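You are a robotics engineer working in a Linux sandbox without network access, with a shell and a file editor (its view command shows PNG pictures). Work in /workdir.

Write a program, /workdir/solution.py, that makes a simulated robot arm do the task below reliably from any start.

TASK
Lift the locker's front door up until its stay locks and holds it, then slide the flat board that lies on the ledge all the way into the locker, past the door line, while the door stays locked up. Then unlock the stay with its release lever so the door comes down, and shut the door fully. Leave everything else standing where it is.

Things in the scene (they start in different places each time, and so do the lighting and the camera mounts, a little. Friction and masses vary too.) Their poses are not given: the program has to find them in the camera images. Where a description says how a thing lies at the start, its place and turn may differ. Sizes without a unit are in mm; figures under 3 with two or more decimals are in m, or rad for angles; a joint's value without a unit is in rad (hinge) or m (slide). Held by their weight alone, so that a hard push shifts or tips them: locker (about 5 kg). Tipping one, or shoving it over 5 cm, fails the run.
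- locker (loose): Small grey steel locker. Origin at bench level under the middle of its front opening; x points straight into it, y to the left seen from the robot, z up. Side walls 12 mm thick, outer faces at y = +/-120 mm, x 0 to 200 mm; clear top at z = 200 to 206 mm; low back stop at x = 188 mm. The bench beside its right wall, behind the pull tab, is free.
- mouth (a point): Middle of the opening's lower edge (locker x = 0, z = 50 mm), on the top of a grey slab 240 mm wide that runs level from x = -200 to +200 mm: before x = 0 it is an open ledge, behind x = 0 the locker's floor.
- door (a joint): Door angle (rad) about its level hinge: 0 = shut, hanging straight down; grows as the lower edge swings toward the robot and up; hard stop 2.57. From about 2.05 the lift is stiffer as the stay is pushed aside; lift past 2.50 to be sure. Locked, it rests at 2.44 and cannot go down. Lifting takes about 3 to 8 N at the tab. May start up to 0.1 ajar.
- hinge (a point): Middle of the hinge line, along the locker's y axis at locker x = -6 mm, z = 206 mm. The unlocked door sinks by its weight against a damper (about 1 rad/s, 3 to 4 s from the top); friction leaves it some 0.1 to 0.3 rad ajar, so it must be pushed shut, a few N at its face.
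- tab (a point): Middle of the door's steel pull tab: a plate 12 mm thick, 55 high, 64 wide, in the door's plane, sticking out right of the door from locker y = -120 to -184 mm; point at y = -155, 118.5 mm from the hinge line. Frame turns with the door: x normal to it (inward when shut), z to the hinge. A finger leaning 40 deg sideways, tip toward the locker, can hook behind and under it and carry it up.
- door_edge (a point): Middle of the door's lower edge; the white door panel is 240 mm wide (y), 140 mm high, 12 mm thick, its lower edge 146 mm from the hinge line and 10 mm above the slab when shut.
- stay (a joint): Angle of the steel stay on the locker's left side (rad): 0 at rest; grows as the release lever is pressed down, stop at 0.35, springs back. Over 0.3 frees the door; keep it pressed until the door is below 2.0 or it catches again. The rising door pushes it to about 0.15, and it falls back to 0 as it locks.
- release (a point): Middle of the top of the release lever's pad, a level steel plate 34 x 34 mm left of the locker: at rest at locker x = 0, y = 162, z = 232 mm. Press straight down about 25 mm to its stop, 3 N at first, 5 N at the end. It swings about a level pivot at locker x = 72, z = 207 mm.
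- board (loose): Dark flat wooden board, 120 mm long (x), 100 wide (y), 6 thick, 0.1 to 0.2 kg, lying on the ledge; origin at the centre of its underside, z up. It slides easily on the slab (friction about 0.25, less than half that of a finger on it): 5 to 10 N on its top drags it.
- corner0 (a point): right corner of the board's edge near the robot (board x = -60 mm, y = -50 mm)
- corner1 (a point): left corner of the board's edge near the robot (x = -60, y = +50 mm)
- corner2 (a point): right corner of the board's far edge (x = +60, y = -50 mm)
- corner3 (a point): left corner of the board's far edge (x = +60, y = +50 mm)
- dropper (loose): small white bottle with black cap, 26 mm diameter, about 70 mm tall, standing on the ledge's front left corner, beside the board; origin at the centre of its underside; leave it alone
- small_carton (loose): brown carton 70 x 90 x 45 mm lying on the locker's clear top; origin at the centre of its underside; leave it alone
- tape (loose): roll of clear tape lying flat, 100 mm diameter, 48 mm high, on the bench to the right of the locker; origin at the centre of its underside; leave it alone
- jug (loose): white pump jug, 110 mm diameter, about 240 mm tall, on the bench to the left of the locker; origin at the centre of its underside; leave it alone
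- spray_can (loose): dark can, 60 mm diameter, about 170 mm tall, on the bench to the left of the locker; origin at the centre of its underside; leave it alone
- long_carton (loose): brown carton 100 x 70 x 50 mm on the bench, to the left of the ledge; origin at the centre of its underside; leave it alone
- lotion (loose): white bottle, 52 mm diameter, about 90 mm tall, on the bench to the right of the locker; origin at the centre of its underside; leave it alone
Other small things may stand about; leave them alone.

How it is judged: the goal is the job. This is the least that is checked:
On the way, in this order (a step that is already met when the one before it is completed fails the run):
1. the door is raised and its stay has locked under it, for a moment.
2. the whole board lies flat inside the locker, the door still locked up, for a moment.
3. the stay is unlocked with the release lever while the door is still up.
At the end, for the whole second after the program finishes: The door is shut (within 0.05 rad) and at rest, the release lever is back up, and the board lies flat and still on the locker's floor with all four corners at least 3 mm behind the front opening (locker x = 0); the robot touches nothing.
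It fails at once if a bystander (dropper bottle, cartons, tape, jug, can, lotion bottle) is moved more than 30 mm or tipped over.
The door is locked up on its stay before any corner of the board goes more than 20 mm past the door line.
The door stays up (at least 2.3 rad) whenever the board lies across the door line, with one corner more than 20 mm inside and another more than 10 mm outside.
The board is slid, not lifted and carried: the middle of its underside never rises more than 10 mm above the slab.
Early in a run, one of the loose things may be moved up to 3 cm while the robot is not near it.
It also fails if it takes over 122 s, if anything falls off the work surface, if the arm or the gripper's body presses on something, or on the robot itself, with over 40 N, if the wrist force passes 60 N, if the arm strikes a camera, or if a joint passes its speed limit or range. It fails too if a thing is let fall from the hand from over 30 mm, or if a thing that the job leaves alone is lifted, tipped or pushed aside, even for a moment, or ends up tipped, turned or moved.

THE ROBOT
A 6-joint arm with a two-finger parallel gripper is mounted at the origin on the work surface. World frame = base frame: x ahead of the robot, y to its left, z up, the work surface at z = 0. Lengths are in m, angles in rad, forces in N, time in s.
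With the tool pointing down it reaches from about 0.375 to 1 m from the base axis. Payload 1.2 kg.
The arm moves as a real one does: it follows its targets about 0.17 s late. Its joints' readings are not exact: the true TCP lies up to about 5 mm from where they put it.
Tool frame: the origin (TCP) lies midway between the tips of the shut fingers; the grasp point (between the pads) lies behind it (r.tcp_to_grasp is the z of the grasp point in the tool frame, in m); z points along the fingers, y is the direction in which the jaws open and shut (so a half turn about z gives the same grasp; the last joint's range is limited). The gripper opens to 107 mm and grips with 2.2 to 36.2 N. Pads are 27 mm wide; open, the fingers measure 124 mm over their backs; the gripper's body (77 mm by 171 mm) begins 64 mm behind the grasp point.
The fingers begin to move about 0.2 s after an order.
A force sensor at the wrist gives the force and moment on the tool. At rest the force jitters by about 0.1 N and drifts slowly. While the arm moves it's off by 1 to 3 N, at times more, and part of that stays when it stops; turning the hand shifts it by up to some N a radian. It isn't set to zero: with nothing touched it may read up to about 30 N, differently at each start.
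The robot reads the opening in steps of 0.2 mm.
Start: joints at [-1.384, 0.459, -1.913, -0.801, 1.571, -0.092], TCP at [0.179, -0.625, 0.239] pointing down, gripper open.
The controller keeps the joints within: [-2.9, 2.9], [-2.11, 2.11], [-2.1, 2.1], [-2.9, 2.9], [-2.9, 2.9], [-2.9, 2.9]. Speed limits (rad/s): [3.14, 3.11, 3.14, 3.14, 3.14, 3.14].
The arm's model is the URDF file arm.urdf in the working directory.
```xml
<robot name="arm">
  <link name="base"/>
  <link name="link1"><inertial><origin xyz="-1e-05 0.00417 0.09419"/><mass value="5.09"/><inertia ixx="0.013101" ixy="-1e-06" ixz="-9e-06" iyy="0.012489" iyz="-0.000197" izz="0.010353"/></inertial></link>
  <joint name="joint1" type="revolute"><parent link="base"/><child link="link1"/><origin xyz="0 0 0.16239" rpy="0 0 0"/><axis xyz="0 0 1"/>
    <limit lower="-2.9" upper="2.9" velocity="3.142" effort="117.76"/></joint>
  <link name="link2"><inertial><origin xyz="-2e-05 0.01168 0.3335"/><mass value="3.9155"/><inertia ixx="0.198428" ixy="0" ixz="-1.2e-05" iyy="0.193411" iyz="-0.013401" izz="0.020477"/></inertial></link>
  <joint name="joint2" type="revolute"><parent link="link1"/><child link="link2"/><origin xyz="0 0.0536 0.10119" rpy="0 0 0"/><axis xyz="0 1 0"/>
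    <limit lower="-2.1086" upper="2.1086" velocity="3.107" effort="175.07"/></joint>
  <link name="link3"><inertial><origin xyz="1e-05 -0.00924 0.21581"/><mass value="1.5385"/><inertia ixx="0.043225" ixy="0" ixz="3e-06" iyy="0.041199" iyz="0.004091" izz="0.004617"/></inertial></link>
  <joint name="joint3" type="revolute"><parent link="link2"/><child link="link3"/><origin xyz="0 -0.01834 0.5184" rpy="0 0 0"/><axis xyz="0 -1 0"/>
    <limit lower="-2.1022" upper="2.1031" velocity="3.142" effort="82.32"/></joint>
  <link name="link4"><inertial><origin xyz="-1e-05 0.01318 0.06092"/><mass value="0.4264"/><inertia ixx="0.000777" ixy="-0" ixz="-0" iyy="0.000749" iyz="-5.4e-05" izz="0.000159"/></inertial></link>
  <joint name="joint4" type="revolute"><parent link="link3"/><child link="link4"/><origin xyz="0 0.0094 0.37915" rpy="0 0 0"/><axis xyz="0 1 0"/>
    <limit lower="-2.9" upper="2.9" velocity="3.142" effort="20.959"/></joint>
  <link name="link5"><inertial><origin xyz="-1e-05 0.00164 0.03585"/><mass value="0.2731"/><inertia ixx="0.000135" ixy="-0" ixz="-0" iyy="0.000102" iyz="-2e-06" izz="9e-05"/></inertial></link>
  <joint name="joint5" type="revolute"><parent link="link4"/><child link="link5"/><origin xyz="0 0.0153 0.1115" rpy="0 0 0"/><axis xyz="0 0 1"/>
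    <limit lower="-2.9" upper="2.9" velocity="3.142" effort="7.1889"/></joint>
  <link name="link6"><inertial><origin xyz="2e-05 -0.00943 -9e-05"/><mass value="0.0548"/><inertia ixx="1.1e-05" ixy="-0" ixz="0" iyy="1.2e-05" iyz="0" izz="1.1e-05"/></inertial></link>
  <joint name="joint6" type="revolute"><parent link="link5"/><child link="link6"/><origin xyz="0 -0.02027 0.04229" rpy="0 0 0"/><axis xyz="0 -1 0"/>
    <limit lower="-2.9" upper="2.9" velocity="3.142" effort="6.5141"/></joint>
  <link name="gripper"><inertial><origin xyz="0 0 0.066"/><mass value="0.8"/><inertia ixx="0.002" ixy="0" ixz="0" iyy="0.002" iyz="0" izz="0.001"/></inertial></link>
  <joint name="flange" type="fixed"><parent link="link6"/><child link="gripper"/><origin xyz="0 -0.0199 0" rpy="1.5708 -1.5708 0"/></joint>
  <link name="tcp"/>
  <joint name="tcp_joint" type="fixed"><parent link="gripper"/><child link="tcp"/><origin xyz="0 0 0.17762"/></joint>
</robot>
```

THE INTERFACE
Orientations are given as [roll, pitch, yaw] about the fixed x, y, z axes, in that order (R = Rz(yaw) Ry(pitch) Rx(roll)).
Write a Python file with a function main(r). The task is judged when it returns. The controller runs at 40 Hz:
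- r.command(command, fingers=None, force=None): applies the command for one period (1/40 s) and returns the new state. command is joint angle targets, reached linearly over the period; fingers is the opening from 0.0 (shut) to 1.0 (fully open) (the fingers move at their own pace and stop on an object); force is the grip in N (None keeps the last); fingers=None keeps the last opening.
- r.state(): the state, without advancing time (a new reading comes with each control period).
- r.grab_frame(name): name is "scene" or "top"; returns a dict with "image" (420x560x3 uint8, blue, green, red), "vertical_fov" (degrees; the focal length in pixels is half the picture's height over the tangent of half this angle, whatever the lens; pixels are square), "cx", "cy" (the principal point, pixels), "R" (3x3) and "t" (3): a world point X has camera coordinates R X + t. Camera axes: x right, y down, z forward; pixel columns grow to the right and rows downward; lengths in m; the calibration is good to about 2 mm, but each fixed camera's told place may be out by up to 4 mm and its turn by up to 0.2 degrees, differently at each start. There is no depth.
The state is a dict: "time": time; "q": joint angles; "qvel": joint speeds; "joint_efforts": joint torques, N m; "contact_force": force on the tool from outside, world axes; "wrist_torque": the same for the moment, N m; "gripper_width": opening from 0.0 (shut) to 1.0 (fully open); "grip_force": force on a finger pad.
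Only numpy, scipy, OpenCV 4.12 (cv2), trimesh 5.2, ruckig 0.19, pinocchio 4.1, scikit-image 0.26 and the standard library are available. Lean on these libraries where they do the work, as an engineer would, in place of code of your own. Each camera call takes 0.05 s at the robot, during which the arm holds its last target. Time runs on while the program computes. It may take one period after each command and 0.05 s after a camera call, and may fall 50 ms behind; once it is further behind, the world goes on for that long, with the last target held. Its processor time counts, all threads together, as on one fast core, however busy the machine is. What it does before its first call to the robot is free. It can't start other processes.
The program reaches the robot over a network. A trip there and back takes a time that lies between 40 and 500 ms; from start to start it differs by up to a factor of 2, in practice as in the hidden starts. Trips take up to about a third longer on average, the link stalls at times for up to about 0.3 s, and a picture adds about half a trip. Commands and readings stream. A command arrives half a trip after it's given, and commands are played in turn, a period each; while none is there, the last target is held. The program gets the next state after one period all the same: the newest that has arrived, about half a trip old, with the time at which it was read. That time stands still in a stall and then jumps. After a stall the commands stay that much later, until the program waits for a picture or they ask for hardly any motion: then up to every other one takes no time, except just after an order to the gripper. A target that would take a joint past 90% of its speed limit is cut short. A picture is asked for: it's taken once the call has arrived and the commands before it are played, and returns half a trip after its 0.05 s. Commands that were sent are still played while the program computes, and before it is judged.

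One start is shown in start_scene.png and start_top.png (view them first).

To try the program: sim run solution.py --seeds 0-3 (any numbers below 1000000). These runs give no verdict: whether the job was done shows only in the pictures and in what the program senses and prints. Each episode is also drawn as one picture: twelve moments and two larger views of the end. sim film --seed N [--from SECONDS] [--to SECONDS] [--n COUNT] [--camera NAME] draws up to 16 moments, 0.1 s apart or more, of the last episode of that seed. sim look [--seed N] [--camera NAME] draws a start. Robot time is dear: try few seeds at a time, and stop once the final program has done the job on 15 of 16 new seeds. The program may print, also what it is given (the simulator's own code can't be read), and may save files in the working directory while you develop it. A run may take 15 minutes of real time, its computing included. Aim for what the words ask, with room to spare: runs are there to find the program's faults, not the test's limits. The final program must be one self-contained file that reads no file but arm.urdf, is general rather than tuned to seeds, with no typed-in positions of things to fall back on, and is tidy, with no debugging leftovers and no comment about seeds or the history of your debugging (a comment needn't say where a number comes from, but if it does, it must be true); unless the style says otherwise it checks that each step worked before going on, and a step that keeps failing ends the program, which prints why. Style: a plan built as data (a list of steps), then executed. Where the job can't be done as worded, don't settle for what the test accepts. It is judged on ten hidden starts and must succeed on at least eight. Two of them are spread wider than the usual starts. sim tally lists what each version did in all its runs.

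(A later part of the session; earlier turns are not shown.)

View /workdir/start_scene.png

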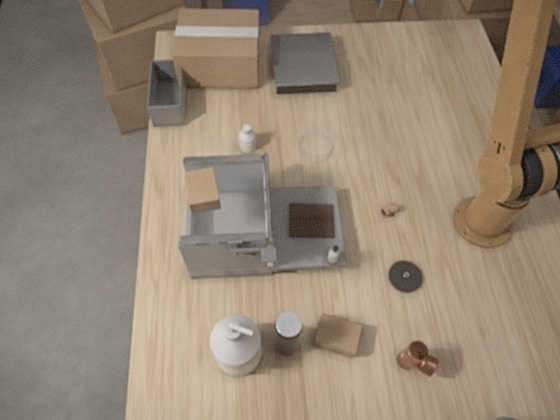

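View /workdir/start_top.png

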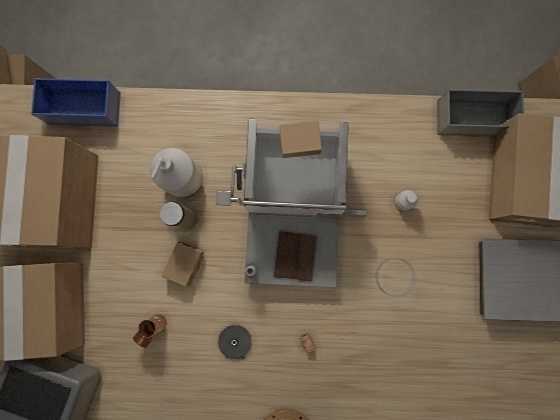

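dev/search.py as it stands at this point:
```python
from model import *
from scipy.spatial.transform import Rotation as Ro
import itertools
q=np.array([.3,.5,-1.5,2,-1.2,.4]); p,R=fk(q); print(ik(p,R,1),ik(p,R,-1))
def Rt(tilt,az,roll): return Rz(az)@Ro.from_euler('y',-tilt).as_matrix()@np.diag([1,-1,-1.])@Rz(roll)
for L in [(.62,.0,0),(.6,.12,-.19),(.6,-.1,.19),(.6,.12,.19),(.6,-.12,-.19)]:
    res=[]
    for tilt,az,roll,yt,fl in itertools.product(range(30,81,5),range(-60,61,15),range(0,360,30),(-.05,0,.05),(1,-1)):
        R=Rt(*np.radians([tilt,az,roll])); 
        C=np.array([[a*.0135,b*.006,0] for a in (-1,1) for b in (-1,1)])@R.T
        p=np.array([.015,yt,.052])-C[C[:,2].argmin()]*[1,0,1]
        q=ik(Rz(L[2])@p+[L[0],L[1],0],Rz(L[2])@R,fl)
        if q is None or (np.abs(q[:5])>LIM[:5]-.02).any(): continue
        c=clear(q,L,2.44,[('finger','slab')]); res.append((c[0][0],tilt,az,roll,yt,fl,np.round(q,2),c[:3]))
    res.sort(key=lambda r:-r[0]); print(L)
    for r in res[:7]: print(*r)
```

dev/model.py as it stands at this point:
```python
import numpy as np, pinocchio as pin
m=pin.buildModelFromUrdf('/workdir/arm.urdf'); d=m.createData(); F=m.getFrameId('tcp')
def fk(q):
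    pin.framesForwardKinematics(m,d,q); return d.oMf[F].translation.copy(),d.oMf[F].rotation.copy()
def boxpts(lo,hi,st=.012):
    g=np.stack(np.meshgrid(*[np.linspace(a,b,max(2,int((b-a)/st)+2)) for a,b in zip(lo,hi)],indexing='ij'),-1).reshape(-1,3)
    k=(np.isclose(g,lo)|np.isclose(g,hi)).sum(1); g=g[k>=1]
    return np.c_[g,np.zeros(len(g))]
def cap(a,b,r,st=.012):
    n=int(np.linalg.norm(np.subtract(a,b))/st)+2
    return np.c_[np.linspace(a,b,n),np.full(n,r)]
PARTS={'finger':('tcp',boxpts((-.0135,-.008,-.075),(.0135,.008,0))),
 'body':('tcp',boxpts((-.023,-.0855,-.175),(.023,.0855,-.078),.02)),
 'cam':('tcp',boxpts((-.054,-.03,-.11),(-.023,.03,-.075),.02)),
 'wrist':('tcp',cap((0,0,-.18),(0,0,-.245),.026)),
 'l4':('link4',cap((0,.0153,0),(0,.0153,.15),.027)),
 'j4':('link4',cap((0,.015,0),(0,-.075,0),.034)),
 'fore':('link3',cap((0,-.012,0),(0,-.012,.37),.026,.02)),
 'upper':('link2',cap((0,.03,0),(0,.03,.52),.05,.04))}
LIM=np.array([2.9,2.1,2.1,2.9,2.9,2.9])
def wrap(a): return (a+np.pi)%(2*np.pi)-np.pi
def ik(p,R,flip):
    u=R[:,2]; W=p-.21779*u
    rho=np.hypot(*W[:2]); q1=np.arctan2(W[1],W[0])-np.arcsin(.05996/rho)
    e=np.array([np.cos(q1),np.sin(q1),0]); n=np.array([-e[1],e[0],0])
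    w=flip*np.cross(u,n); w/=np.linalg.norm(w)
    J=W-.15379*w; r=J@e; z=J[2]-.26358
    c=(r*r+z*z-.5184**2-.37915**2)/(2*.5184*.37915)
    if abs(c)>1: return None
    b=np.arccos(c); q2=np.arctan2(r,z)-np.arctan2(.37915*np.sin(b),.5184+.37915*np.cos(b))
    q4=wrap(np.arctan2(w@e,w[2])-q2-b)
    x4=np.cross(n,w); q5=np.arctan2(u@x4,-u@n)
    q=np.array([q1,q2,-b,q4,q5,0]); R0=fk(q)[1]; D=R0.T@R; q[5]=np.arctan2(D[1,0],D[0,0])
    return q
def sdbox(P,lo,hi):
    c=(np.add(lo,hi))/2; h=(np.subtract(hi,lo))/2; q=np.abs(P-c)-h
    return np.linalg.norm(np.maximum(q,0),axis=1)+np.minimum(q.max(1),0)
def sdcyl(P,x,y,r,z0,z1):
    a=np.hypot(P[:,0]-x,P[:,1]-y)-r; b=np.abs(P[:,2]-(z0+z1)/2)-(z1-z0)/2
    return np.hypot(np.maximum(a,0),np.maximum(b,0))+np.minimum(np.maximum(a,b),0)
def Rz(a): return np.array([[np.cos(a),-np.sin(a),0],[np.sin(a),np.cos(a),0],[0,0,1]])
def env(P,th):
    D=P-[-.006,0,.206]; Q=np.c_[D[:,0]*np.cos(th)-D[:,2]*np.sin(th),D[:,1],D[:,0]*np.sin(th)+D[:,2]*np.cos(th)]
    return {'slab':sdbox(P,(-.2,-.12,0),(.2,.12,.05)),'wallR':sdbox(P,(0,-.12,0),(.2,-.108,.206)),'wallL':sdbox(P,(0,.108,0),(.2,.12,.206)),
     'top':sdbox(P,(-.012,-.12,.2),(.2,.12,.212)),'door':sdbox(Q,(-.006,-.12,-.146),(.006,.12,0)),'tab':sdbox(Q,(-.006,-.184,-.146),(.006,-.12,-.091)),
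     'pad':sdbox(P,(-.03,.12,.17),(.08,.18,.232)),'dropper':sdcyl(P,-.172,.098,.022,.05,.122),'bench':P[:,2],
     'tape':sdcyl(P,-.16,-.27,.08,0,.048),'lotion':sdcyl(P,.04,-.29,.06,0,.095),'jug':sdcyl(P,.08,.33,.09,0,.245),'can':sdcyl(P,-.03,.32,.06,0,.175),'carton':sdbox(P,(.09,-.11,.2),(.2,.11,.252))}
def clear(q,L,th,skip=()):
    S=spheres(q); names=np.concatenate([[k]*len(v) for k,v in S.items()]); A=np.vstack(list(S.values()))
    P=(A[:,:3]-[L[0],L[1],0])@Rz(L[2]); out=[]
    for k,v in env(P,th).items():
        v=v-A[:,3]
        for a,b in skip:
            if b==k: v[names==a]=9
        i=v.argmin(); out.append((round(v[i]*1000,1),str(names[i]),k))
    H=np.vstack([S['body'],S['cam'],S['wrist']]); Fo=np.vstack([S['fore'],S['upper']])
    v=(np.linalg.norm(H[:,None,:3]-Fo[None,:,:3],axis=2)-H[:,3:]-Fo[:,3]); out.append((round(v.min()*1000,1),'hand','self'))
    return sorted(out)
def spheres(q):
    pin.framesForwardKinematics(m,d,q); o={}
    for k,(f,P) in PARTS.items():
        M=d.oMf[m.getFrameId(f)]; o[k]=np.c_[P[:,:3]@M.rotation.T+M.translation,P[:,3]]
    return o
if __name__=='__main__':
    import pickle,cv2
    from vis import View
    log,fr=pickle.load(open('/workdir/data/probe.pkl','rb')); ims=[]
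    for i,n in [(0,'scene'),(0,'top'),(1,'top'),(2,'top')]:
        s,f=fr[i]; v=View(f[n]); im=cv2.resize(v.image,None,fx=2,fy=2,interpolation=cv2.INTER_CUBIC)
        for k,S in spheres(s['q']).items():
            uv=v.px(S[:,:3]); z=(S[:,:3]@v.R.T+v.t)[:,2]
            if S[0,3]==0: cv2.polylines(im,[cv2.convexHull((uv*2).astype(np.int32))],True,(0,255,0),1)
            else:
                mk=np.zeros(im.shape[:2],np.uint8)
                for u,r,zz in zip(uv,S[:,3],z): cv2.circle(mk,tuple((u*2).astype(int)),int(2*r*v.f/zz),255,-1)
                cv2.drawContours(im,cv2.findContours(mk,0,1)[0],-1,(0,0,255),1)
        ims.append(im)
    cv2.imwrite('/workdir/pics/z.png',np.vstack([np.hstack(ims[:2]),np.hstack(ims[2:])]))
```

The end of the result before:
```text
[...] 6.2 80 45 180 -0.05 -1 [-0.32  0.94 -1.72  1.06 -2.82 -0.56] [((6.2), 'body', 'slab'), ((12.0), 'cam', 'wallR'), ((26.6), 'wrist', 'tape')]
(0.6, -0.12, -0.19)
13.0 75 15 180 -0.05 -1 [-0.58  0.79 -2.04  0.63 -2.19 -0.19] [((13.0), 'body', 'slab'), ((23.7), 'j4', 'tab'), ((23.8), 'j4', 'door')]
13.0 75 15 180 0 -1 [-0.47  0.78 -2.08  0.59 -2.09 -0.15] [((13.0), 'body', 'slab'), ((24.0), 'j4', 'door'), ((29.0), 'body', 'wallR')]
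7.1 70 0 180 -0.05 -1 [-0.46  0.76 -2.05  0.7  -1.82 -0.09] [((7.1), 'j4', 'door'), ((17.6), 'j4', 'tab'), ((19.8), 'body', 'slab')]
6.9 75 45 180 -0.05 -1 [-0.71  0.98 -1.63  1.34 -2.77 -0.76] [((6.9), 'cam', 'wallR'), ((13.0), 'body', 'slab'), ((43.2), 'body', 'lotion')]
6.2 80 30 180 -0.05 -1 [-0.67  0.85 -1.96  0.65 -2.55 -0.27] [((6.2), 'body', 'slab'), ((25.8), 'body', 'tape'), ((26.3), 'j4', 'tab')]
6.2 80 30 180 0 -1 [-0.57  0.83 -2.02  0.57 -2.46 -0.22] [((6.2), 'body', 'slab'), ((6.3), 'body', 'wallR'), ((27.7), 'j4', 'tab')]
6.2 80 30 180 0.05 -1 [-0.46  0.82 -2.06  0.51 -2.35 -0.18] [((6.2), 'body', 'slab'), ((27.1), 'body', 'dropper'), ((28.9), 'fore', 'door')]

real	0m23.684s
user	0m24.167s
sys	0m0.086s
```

```bash
cd /workdir; cat > dev/search.py <<'E'
from model import *
import model,sys
from scipy.spatial.transform import Rotation as Ro
from scipy.optimize import minimize
from multiprocessing import Pool
import itertools
def Rt(tilt,az,roll): return Rz(az)@Ro.from_euler('y',-tilt).as_matrix()@np.diag([1,-1,-1.])@Rz(roll)
def job(a):
    L,xt,op=a
    g=.0535*op
    fin=boxpts((-.0135,0,-.075),(.0135,.008,0),.02)
    PARTS['finger']=('tcp',np.vstack([fin+[0,g,0,0],(fin+[0,g,0,0])*[1,-1,1,1]]))
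    PARTS['cam']=('tcp',boxpts((-.054,-.06,-.13),(-.023,.06,-.075),.03))
    def ev(v):
        tilt,az,roll,yt=v; yt=np.clip(yt,-50,20)
        R=Rt(*np.radians([tilt,az,roll]))
        C=np.array([[a*.0135,b*(g+.006),0] for a in (-1,1) for b in (-1,1)])@R.T
        p=np.array([xt,yt/1000,.056])-C[C[:,2].argmin()]
        q=ik(Rz(L[2])@p+[L[0],L[1],0],Rz(L[2])@R,-1)
        if q is None: return -500,0,0
        c=clear(q,L,2.44,[('finger','slab')])
        return min(c[0][0],((LIM[:5]-np.abs(q[:5])).min()-.02)*400,(abs(np.sin(q[4]))-.2)*300),q,c
    G=list(itertools.product(range(35,80,10),range(-15,76,15),(150,170,190,210),(-50,0)))
    G.sort(key=lambda v:-ev(v)[0]); best=None
    for v in G[:3]:
        r=minimize(lambda v:-ev(v)[0],v,method='Nelder-Mead',options=dict(initial_simplex=np.array(v)+np.vstack([np.zeros(4),np.eye(4)*6]),maxfev=200))
        if best is None or r.fun<best.fun: best=r
    s,q,c=ev(best.x)
    return f"{L} x={xt} open={op} clr={s:.0f} {np.round(best.x)} q={np.round(q,2)} "+' '.join(f'{b}-{c}:{a:.0f}' for a,b,c in c[:3])
with Pool(4) as P:
    for l in P.map(job,list(itertools.product([(.62,.0,0),(.59,.12,-.2),(.59,-.1,.2),(.59,.12,.2),(.59,-.12,-.2)],(-.14,-.06,.03),(0,1)))): print(l)
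E
time OMP_NUM_THREADS=1 python3 dev/search.py
```

```text
(0.62, 0.0, 0) x=-0.14 open=0 clr=56 [ 44.  64. 180. -55.] q=[-0.53  0.98 -1.7   2.1  -2.34 -1.69] body-slab:56 fore-tab:56 finger-bench:56
(0.62, 0.0, 0) x=-0.14 open=1 clr=56 [ 43.  76. 181. -46.] q=[-0.54  1.   -1.79  2.18 -2.28 -1.95] finger-bench:56 body-slab:56 fore-tab:61
(0.62, 0.0, 0) x=-0.06 open=0 clr=37 [ 58.  48. 183. -46.] q=[-0.51  0.95 -1.67  1.74 -2.55 -1.1 ] body-slab:37 body-wallR:38 j4-tab:38
(0.62, 0.0, 0) x=-0.06 open=1 clr=46 [ 53.  69. 180. -56.] q=[-0.51  1.08 -1.59  2.23 -2.48 -1.81] body-slab:46 fore-tab:46 j4-lotion:46
(0.62, 0.0, 0) x=0.03 open=0 clr=16 [ 75.   8. 180. -63.] q=[-0.3   0.78 -2.03  0.61 -2.   -0.12] body-slab:16 j4-door:16 cam-wallR:17
(0.62, 0.0, 0) x=0.03 open=1 clr=18 [ 75.  -3. 180. -45.] q=[-0.34  0.78 -2.03  0.61 -1.84 -0.08] body-slab:18 j4-door:18 j4-tab:20
(0.59, 0.12, -0.2) x=-0.14 open=0 clr=49 [ 50.  90. 180. -56.] q=[-0.28  0.98 -1.82  2.   -2.43 -1.69] l4-tab:49 body-slab:49 body-door:55
(0.59, 0.12, -0.2) x=-0.14 open=1 clr=35 [ 58.  64. 176. -40.] q=[-0.33  0.84 -1.93  1.47 -2.51 -1.08] finger-wallR:35 l4-tab:36 body-slab:37
(0.59, 0.12, -0.2) x=-0.06 open=0 clr=27 [ 67.  62. 186. -61.] q=[-0.32  0.84 -1.96  1.21 -2.61 -0.69] body-slab:27 body-wallR:27 j4-tab:27
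(0.59, 0.12, -0.2) x=-0.06 open=1 clr=44 [ 54.  80. 180. -47.] q=[-0.27  0.94 -1.83  1.8  -2.51 -1.39] body-slab:44 body-wallR:44 l4-tab:44
(0.59, 0.12, -0.2) x=0.03 open=0 clr=1 [ 67.  49. 205. -58.] q=[-0.25  0.81 -1.87  1.06 -2.39 -0.04] body-wallR:1 l4-tab:18 body-slab:19
(0.59, 0.12, -0.2) x=0.03 open=1 clr=-1 [ 80.  46. 171. -51.] q=[-0.34  0.82 -1.94  0.67 -2.49 -0.4 ] body-lotion:-1 cam-wallR:-1 body-slab:6
(0.59, -0.1, 0.2) x=-0.14 open=0 clr=56 [ 37.  46. 180. -44.] q=[-0.73  1.01 -1.58  2.25 -2.21 -1.78] finger-bench:56 hand-self:56 body-slab:62
(0.59, -0.1, 0.2) x=-0.14 open=1 clr=56 [ 43.  24. 180.  -9.] q=[-0.74  0.91 -1.68  1.92 -2.3  -1.29] finger-bench:56 body-slab:57 j4-tab:60
(0.59, -0.1, 0.2) x=-0.06 open=0 clr=47 [ 52.  33. 180. -40.] q=[-0.68  1.01 -1.56  2.   -2.47 -1.39] body-slab:47 fore-tab:47 cam-wallR:47
(0.59, -0.1, 0.2) x=-0.06 open=1 clr=46 [ 48.  52. 194. -52.] q=[-0.68  1.07 -1.53  2.34 -2.39 -1.64] finger-dropper:46 body-slab:46 fore-tab:46
(0.59, -0.1, 0.2) x=0.03 open=0 clr=18 [ 74.  -8. 180. -59.] q=[-0.5   0.79 -2.    0.67 -2.11 -0.17] body-slab:18 j4-door:18 cam-wallR:33
(0.59, -0.1, 0.2) x=0.03 open=1 clr=20 [ 73. -13. 180. -55.] q=[-0.56  0.79 -1.96  0.74 -2.07 -0.17] body-slab:20 j4-door:20 j4-tab:25
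(0.59, 0.12, 0.2) x=-0.14 open=0 clr=56 [ 43.  63. 180. -58.] q=[-0.35  0.97 -1.76  2.07 -2.32 -1.69] body-slab:56 finger-bench:56 fore-tab:56
(0.59, 0.12, 0.2) x=-0.14 open=1 clr=56 [ 41.  76. 181. -46.] q=[-0.35  0.99 -1.84  2.15 -2.25 -1.97] finger-bench:56 fore-tab:57 body-slab:58
(0.59, 0.12, 0.2) x=-0.06 open=0 clr=39 [ 58.  47. 180. -53.] q=[-0.33  0.93 -1.73  1.7  -2.54 -1.15] body-slab:39 body-wallR:39 j4-tab:40
(0.59, 0.12, 0.2) x=-0.06 open=1 clr=46 [ 52.  69. 180. -54.] q=[-0.33  1.06 -1.65  2.2  -2.46 -1.82] body-slab:46 fore-tab:46 j4-lotion:47
(0.59, 0.12, 0.2) x=0.03 open=0 clr=13 [ 76.  12. 180. -51.] q=[-0.16  0.78 -2.05  0.6  -2.13 -0.16] cam-wallR:13 j4-door:14 j4-tab:15
(0.59, 0.12, 0.2) x=0.03 open=1 clr=16 [ 76.   4. 180. -63.] q=[-0.21  0.78 -2.04  0.6  -2.03 -0.13] body-slab:16 j4-tab:16 j4-door:20
(0.59, -0.12, -0.2) x=-0.14 open=0 clr=56 [ 43.  63. 180. -59.] q=[-0.75  0.97 -1.76  2.07 -2.33 -1.69] body-slab:56 finger-bench:56 fore-tab:56
(0.59, -0.12, -0.2) x=-0.14 open=1 clr=56 [ 41.  76. 181. -46.] q=[-0.76  0.99 -1.84  2.15 -2.25 -1.97] finger-bench:56 fore-tab:57 body-slab:58
(0.59, -0.12, -0.2) x=-0.06 open=0 clr=39 [ 58.  46. 180. -51.] q=[-0.73  0.93 -1.73  1.7  -2.54 -1.15] body-slab:39 body-wallR:39 j4-tab:40
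(0.59, -0.12, -0.2) x=-0.06 open=1 clr=46 [ 52.  69. 180. -54.] q=[-0.73  1.06 -1.65  2.2  -2.47 -1.82] body-slab:46 fore-tab:46 j4-lotion:48
(0.59, -0.12, -0.2) x=0.03 open=0 clr=13 [ 78.  22. 180.  18.] q=[-0.49  0.8  -2.05  0.56 -2.23 -0.17] body-slab:13 j4-door:13 body-wallR:14
(0.59, -0.12, -0.2) x=0.03 open=1 clr=16 [ 76.   4. 180. -52.] q=[-0.62  0.78 -2.04  0.6  -2.04 -0.13] body-slab:16 j4-tab:16 j4-door:20

real	0m7.780s
user	0m26.080s
sys	0m0.160s
```

```bash
cd /workdir; python3 - <<'E'
s=open('dev/model.py').read()
s=s.replace("boxpts((-.023,-.0855,-.175),(.023,.0855,-.078),.02)","boxpts((-.023,-.0855,-.175),(.023,.0855,-.084),.02)").replace("(0,-.075,0),.034)","(0,-.075,0),.031)")
open('dev/model.py','w').write(s)
s=open('dev/search.py').read()
s=s.replace("L,xt,op=a","L,xt,op,fl,side=a").replace("@R,-1)","@R,fl)").replace("np.clip(yt,-50,20)","np.clip(yt,-75,75)").replace("range(35,80,10),range(-15,76,15),(150,170,190,210),(-50,0)","range(35,80,10),side*np.arange(0,91,15),(0,30,90,150,180,210,270,330),(-50,0,50)")
s=s.replace("(-.14,-.06,.03),(0,1))","(.015,),(0,1),(-1,1),(1,-1))").replace("open={op}","open={op} fl={fl}").replace("(.59,.12,-.2),(.59,-.1,.2),(.59,.12,.2),(.59,-.12,-.2)","(.60,.12,-.15),(.58,.12,-.25),(.59,-.1,.2),(.66,0,0)").replace(".056])",".053])").replace("boxpts((-.054,-.06,-.13),(-.023,.06,-.075),.03)","boxpts((-.054,-.035,-.12),(-.023,.035,-.075),.03)")
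open('dev/search.py','w').write(s)
E
time OMP_NUM_THREADS=1 python3 dev/search.py 2>&1 | grep -v "clr=-"
```

```text
(0.62, 0.0, 0) x=0.015 open=0 fl=-1 clr=18 [ 73.  11. 180. -40.] q=[-0.31  0.78 -2.03  0.67 -2.05 -0.16] body-slab:18 j4-door:19 j4-tab:24
(0.62, 0.0, 0) x=0.015 open=0 fl=-1 clr=15 [ 73. -17. 180. -45.] q=[-0.09  0.77 -2.04  0.63 -1.38  0.06] j4-door:15 body-slab:18 body-dropper:29
(0.62, 0.0, 0) x=0.015 open=0 fl=1 clr=1 [ 77.  76. 331. -53.] q=[-0.51  0.89 -1.9  -0.38  2.79 -2.95] finger-wallR:1 body-slab:2 wrist-lotion:6
(0.62, 0.0, 0) x=0.015 open=1 fl=-1 clr=19 [ 72.  -2. 179. -48.] q=[-0.37  0.77 -2.03  0.67 -1.89 -0.12] body-slab:19 j4-door:21 j4-tab:21
(0.62, 0.0, 0) x=0.015 open=1 fl=-1 clr=21 [ 71.  -5. 180. -68.] q=[-0.38  0.77 -2.03  0.69 -1.85 -0.1 ] body-slab:21 j4-tab:21 j4-door:22
(0.62, 0.0, 0) x=0.015 open=1 fl=1 clr=12 [ 63.  41. -15. -71.] q=[-0.51  1.16 -2.05 -2.23  2.56 -1.16] finger-wallR:12 j4-tape:13 cam-lotion:21
(0.6, 0.12, -0.15) x=0.015 open=0 fl=-1 clr=6 [ 54.  44.  38. -57.] q=[-0.21  0.82 -1.77  1.37 -2.21 -3.04] body-wallR:6 l4-tab:6 cam-slab:6
(0.6, 0.12, -0.15) x=0.015 open=0 fl=-1 clr=15 [ 49. -22. 318.  65.] q=[ 0.38  0.94 -1.43  1.72 -0.93  3.12] cam-slab:15 finger-wallL:15 l4-door:15
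(0.6, 0.12, -0.15) x=0.015 open=0 fl=1 clr=9 [ 59. -51. 346.  66.] q=[ 0.47  1.01 -2.04 -1.57  0.54  1.23] body-wallL:9 j4-dropper:10 cam-slab:11
(0.6, 0.12, -0.15) x=0.015 open=1 fl=-1 clr=12 [ 78.  61. 183. -53.] q=[-0.29  0.85 -1.97  0.85 -2.72 -0.44] body-slab:12 body-wallR:12 j4-tab:12
(0.6, 0.12, -0.15) x=0.015 open=1 fl=-1 clr=14 [ 76. -20. 180.   4.] q=[ 0.26  0.8  -2.05  0.62 -0.84  0.22] body-dropper:14 body-slab:14 j4-door:14
(0.6, 0.12, -0.15) x=0.015 open=1 fl=1 clr=2 [ 76. -74. 326. -49.] q=[ 0.35  0.82 -2.05 -0.6   0.33  1.72] body-wallL:2 cam-slab:2 wrist-pad:26
(0.58, 0.12, -0.25) x=0.015 open=0 fl=-1 clr=8 [ 61.  48.  33. -59.] q=[-0.24  0.78 -1.92  1.14 -2.27 -3.06] body-wallR:8 cam-slab:8 l4-tab:9
(0.58, 0.12, -0.25) x=0.015 open=0 fl=-1 clr=16 [ 48. -19. 326.  68.] q=[ 0.4   0.95 -1.44  1.77 -0.91 -2.96] cam-slab:16 l4-door:16 l4-pad:16
(0.58, 0.12, -0.25) x=0.015 open=0 fl=1 clr=11 [ 78. -55. 176.  62.] q=[ 0.52  0.95 -1.93 -0.67  0.25 -1.  ] body-can:11 cam-wallL:11 body-slab:12
(0.58, 0.12, -0.25) x=0.015 open=1 fl=-1 clr=18 [ 68.  36. -16. -68.] q=[-0.31  0.73 -2.01  0.88 -2.19  2.57] finger-wallR:18 l4-tab:18 body-lotion:19
(0.58, 0.12, -0.25) x=0.015 open=1 fl=-1 clr=11 [ 78. -20. 180.   8.] q=[ 0.32  0.81 -2.05  0.61 -0.68  0.26] body-slab:11 j4-door:11 body-dropper:11
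(0.58, 0.12, -0.25) x=0.015 open=1 fl=1 clr=9 [ 78. -71. 174. -50.] q=[ 0.39  0.84 -2.06 -0.4   0.37 -0.71] body-dropper:9 body-slab:9 body-wallL:12
(0.59, -0.1, 0.2) x=0.015 open=0 fl=-1 clr=21 [ 71.  -1. 180. -39.] q=[-0.54  0.79 -1.97  0.8  -2.24 -0.27] body-slab:21 j4-door:21 j4-tab:33
(0.59, -0.1, 0.2) x=0.015 open=0 fl=-1 clr=21 [ 71.  -1. 180. -39.] q=[-0.54  0.79 -1.97  0.8  -2.24 -0.27] body-slab:21 j4-door:21 j4-tab:33
(0.59, -0.1, 0.2) x=0.015 open=0 fl=1 clr=5 [ 62.  52.  32. -53.] q=[-0.63  0.89 -2.07 -1.07  2.63 -1.37] body-wallR:5 cam-slab:5 body-lotion:30
(0.59, -0.1, 0.2) x=0.015 open=1 fl=-1 clr=24 [ 69.  35. 180. -48.] q=[-0.64  1.06 -1.56  1.79 -2.76 -1.24] body-slab:24 body-wallR:24 fore-tab:27
(0.59, -0.1, 0.2) x=0.015 open=1 fl=-1 clr=22 [ 71.  -3. 180. -38.] q=[-0.61  0.81 -1.88  0.89 -2.27 -0.3 ] body-slab:22 j4-tab:22 j4-door:24
(0.59, -0.1, 0.2) x=0.015 open=1 fl=1 clr=19 [ 64.  24. 346. -78.] q=[-0.67  1.15 -2.03 -2.12  2.61 -1.24] finger-wallR:19 body-lotion:19 j4-slab:20
(0.59, -0.1, 0.2) x=0.015 open=1 fl=1 clr=12 [  72.   36.  158. -126.] q=[-0.68  1.09 -2.01 -1.72  2.82  1.38] body-slab:12 cam-wallR:12 body-lotion:28
(0.66, 0, 0) x=0.015 open=0 fl=-1 clr=20 [ 72.   1. 180. -43.] q=[-0.21  0.79 -1.95  0.72 -1.78 -0.07] body-slab:20 j4-door:20 j4-tab:31
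(0.66, 0, 0) x=0.015 open=0 fl=-1 clr=20 [ 72.   1. 180. -43.] q=[-0.21  0.79 -1.95  0.72 -1.78 -0.07] body-slab:20 j4-door:20 j4-tab:31
(0.66, 0, 0) x=0.015 open=0 fl=1 clr=7 [ 59.  35.  -0. -60.] q=[-0.41  1.2  -2.06 -2.41  2.39 -0.7 ] cam-slab:7 body-wallR:9 j4-tape:26
(0.66, 0, 0) x=0.015 open=0 fl=1 clr=8 [ 53. -44. 170. -75.] q=[-0.04  1.18 -2.06 -2.45  1.   -2.82] j4-slab:8 l4-dropper:8 finger-wallR:14
(0.66, 0, 0) x=0.015 open=1 fl=-1 clr=21 [ 71. -12. 179. -32.] q=[-0.23  0.78 -1.96  0.73 -1.6  -0.02] body-slab:21 j4-door:21 finger-wallR:23
(0.66, 0, 0) x=0.015 open=1 fl=-1 clr=21 [ 71. -19. 180. -45.] q=[-0.21  0.78 -1.96  0.73 -1.45  0.04] body-slab:21 j4-door:21 j4-tab:33
(0.66, 0, 0) x=0.015 open=1 fl=1 clr=15 [ 53.  17.  -0. -72.] q=[-0.43  1.17 -2.04 -2.43  2.12 -0.48] j4-slab:15 body-wallR:19 body-lotion:19
(0.66, 0, 0) x=0.015 open=1 fl=1 clr=4 [ 64. -30. 148.  -2.] q=[-0.02  1.25 -2.07 -2.81  1.12  2.83] hand-self:4 j4-slab:4 l4-dropper:4

real	0m18.257s
user	0m58.929s
sys	0m0.159s
```

```bash
cd /workdir; cat > dev/fast.py <<'E'
import numpy as np
from model import boxpts,sdbox,sdcyl
def Rtool(tilt,az,roll):
    st,ct,sa,ca=np.sin(tilt),np.cos(tilt),np.sin(az),np.cos(az)
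    z=np.stack([st*ca,st*sa,-ct],-1); x0=np.stack([-ct*ca,-ct*sa,-st],-1); y0=np.cross(z,x0)
    c,s=np.cos(roll)[:,None],np.sin(roll)[:,None]
    return np.stack([c*x0+s*y0,-s*x0+c*y0,z],-1)
def edges(lo,hi,st):
    g=boxpts(lo,hi,st)[:,:3]; k=(np.isclose(g,lo)|np.isclose(g,hi)).sum(1); return g[k>=2]
BODY=np.vstack([edges((-.023,-.0855,-.175),(.023,.0855,-.084),.025),edges((-.054,-.03,-.11),(-.023,.03,-.075),.04)])
def evalc(L,tip,tilt,az,roll,g,flip=-1,detail=False):
    R=Rtool(tilt,az,roll); n_=len(R)
    C=np.array([[a*.0135,b,0] for a in (-1,1) for b in (-1,1)])[None]*np.stack([np.ones(n_),g+.005,np.ones(n_)],-1)[:,None]
    Cw=np.einsum('nij,nkj->nki',R,C); k=Cw[...,2].argmin(1); p=tip-Cw[np.arange(n_),k]
    u=R[...,2]; W=p-.21779*u
    c,s=np.cos(L[2]),np.sin(L[2]); B=np.array([-(c*L[0]+s*L[1]),-(-s*L[0]+c*L[1]),0])
    D=W-B; q1=np.arctan2(D[:,1],D[:,0])-np.arcsin(.05996/np.hypot(D[:,0],D[:,1]))
    e=np.stack([np.cos(q1),np.sin(q1),0*q1],-1); n=np.stack([-e[:,1],e[:,0],0*q1],-1)
    w=flip*np.cross(u,n); s5=np.linalg.norm(w,axis=1); w/=s5[:,None]
    J=W-.15379*w; r=((J-B)*e).sum(1); z=J[:,2]-.26358
    b=np.arccos(np.clip((r*r+z*z-.5184**2-.37915**2)/(2*.5184*.37915),-1,1)); q2=np.arctan2(r,z)-np.arctan2(.37915*np.sin(b),.5184+.37915*np.cos(b))
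    q4=(np.arctan2((w*e).sum(1),w[:,2])-q2-b+np.pi)%(2*np.pi)-np.pi
    f=np.sin(q2+b)[:,None]*e+np.cos(q2+b)[:,None]*[0,0,1]
    seg=lambda a,d,ts:a[:,None]+np.asarray(ts)[None,:,None]*d[:,None]
    parts={'body':(p[:,None]+np.einsum('nij,kj->nki',R,BODY),0),
      'fing':(np.concatenate([p[:,None]+Cw,p[:,None]+Cw-.04*u[:,None],p[:,None]+Cw-.075*u[:,None]],1),0),
      'wrist':(seg(W,u,[-.025,0,.025]),.025),'l4':(seg(J,w,np.linspace(0,.14,8)),.026),'j4':(seg(J,-n,np.linspace(0,.09,6)),.03),
      'fore':(np.concatenate([seg(J-.027*n,-f,np.linspace(.02,.12,6)),seg(J-.085*n,-f,[.02])],1),.026)}
    out={}
    th=2.44
    for kk,(P,rad) in parts.items():
        P=P.reshape(-1,3); Dd=P-[-.006,0,.206]; Q=np.c_[Dd[:,0]*np.cos(th)-Dd[:,2]*np.sin(th),Dd[:,1],Dd[:,0]*np.sin(th)+Dd[:,2]*np.cos(th)]
        E={'door':lambda:np.minimum(sdbox(Q,(-.006,-.12,-.146),(.006,.12,0)),sdbox(Q,(-.006,-.184,-.146),(.006,-.12,-.091))),
         'wall':lambda:np.minimum(sdbox(np.c_[P[:,0],abs(P[:,1]),P[:,2]],(0,.108,0),(.2,.12,.206)),sdbox(P,(-.012,-.12,.2),(.2,.12,.212))),
         'pad':lambda:sdbox(P,(-.03,.12,.17),(.08,.18,.232)),'drop':lambda:sdcyl(P,-.172,.098,.022,.05,.122),
         'by':lambda:np.minimum.reduce([P[:,2]-.05 if kk!='fing' else P[:,2],sdcyl(P,.04,-.29,.06,0,.095),sdcyl(P,-.03,.32,.06,0,.175)])}
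        for en,fn in E.items(): out[kk+'-'+en]=fn().reshape(n_,-1).min(1)-rad
    out['body-by']+=.005
    out['q3']=(2.09-b)*.4+.015; out['q4']=(2.85-abs(q4))*.4; out['q5']=(s5-.3)*.3+.015
    out['roll']=np.where(g>.003,(abs(R[:,2,1])*2*g-.004)*5+.015,1)
    A=np.array(list(out.values()))
    if detail: return ' '.join(f'{list(out)[i]}:{A[i,0]*1000:.0f}' for i in A[:,0].argsort()[:3])
    return A.min(0)
def best(L,xt,bounds,seed=0):
    from scipy.optimize import differential_evolution as de
    def f(v,detail=False):
        tip=np.stack([xt+0*v[0],v[4]/1000,.056+0*v[0]],-1)
        return evalc(L,tip,*np.radians(v[:3]),v[3]*.0535,detail=detail)
    r=de(lambda v:-f(v),bounds,vectorized=True,updating='deferred',popsize=30,maxiter=50,polish=False,seed=seed,tol=1e-3)
    return f'{-r.fun*1000:3.0f} {np.round(r.x*[1,1,1,100,1]).astype(int)} {f(r.x[:,None],True)}'
def job(a):
    L,xt=a
    return f'{L} {xt}\n'+'\n'.join('    '+best(L,xt,b) for b in [[(40,80),(-30,90),(-25,25),(0,0),(-70,40)],[(40,80),(0,90),(-25,0),(1,1),(-80,40)],[(30,80),(-60,90),(-180,180),(0,1),(-80,80)]])
if __name__=='__main__':
    from multiprocessing import Pool
    import itertools
    with Pool(4) as P:
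        for l in P.map(job,list(itertools.product(list(itertools.product((.59,.62),(0,.07,.15),(-.2,0,.2))),(.027,)))): print(l)
E
time OMP_NUM_THREADS=1 python3 dev/fast.py
```

```text
(0.59, 0, -0.2) 0.027
     12 [ 80 -21   1   0 -50] fore-door:12 q3:12 wrist-drop:13
     16 [ 76  25 -16 100 -78] j4-door:16 body-by:16 body-wall:16
     15 [ 57 -23 146  15  69] body-by:15 fing-wall:15 body-wall:15
(0.59, 0, 0) 0.027
     22 [ 76  15   0   0 -69] body-wall:22 body-by:22 q3:22
     22 [ 75   0  -3 100 -78] body-by:22 q3:22 j4-door:22
     20 [ 76  26   3  87 -61] j4-door:20 body-by:20 roll:21
(0.59, 0, 0.2) 0.027
     24 [ 75  -4   0   0 -68] j4-door:24 body-by:24 q3:26
     22 [ 75   0  -3 100 -79] body-by:22 j4-door:22 roll:23
     24 [ 74 -14  -3 100 -77] roll:24 j4-door:24 body-by:24
(0.59, 0.07, -0.2) 0.027
     12 [ 78  45   5   0 -68] fing-wall:12 body-wall:12 body-by:12
     15 [ 76  28 -16 100 -76] body-by:15 fing-wall:15 body-wall:15
     16 [ 60 -24 146  32  69] body-wall:16 fing-wall:16 body-by:16
(0.59, 0.07, 0) 0.027
     17 [ 79  25   0   0 -70] body-wall:17 q3:17 body-by:18
     19 [ 77  10  -3 100 -80] q3:19 body-by:19 j4-door:19
     15 [ 79  16  -5  95 -61] body-by:15 body-wall:18 j4-door:19
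(0.59, 0.07, 0.2) 0.027
     23 [ 75   3   0   0 -69] body-by:23 j4-door:23 q3:23
     22 [ 75   0  -3 100 -80] body-by:22 j4-door:22 roll:22
     23 [ 74  -9  -4  96 -79] body-by:23 j4-door:23 q3:24
(0.59, 0.15, -0.2) 0.027
     13 [ 80   2   1   0 -14] fore-door:13 body-drop:13 q3:14
     15 [ 76  32 -16 100 -74] fing-wall:15 body-wall:15 body-by:15
     19 [  57   -2 -175   99   71] fore-door:19 body-wall:19 body-by:20
(0.59, 0.15, 0) 0.027
     18 [ 79  -9   0   0 -21] body-by:18 fore-door:18 q3:18
     15 [ 76  27 -16 100 -77] j4-door:15 body-wall:15 fing-wall:15
     14 [ 64  30 167  98 -75] body-by:14 body-wall:15 fing-wall:15
(0.59, 0.15, 0.2) 0.027
     23 [ 76   7   0   0 -70] body-by:23 j4-door:23 q3:23
     22 [ 75   0  -3 100 -80] j4-door:22 body-by:22 roll:22
     21 [ 75  21   4  86 -67] body-by:21 q3:21 j4-door:22
(0.62, 0, -0.2) 0.027
     20 [ 77  -6   0   0 -27] fore-door:20 body-by:20 q3:21
     20 [ 76   7  -3 100 -79] body-by:20 j4-door:20 q3:20
     18 [ 78   9  -3  96 -74] body-by:18 q3:20 roll:20
(0.62, 0, 0) 0.027
     23 [ 75  -3   0   0 -68] body-by:23 j4-door:23 l4-door:27
     22 [ 75   0  -3 100 -79] body-by:22 j4-door:22 roll:22
     23 [ 75   0   0   1 -72] body-by:23 j4-door:23 l4-door:27
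(0.62, 0, 0.2) 0.027
     24 [ 75  -4   0   0 -69] j4-door:24 body-by:24 l4-door:28
     22 [ 75   0  -3 100 -78] body-by:22 j4-door:22 roll:23
     24 [ 74 -19  -3  99 -65] body-by:24 j4-door:24 roll:24
(0.62, 0.07, -0.2) 0.027
     19 [ 78   3   0   0 -12] body-by:19 fore-door:19 q3:19
     15 [ 76  29 -16 100 -76] body-by:15 fing-wall:15 body-wall:15
     17 [78 -3 -3 96 25] body-by:17 fore-door:18 roll:18
(0.62, 0.07, 0) 0.027
     23 [ 75  -2   0   0 -61] body-by:23 j4-door:23 fore-door:24
     22 [ 75   0  -3 100 -77] j4-door:22 body-by:22 roll:22
     23 [ 75  13   3  96 -69] body-by:23 j4-door:23 q3:23
(0.62, 0.07, 0.2) 0.027
     24 [ 75  -4   0   0 -68] j4-door:24 body-by:24 l4-door:28
     22 [ 75   0  -3 100 -77] body-by:22 j4-door:22 roll:22
     24 [ 74 -16  -3 100 -77] body-by:24 j4-door:24 roll:24
(0.62, 0.15, -0.2) 0.027
     17 [ 79   2   0   0 -66] q3:17 body-by:17 fore-door:17
     15 [ 76  32 -16 100 -74] fing-wall:15 body-by:15 body-wall:15
     15 [ 56 -20 144  21  69] fore-door:15 body-wall:15 fing-wall:16
(0.62, 0.15, 0) 0.027
     23 [ 76   5   0   0 -70] body-by:23 fore-door:23 j4-door:25
     22 [ 75   0  -3 100 -79] body-by:22 j4-door:22 roll:22
     23 [ 75  -9  -3 100 -79] body-by:23 j4-door:23 fore-door:23
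(0.62, 0.15, 0.2) 0.027
     23 [ 75  -3   0   0 -68] body-by:23 j4-door:23 fore-door:27
     22 [ 75   0  -3 100 -73] body-by:22 j4-door:22 roll:22
     23 [ 74 -16  -3  99 -57] j4-door:23 body-by:23 roll:24

real	0m9.832s
user	0m27.686s
sys	0m1.386s
```

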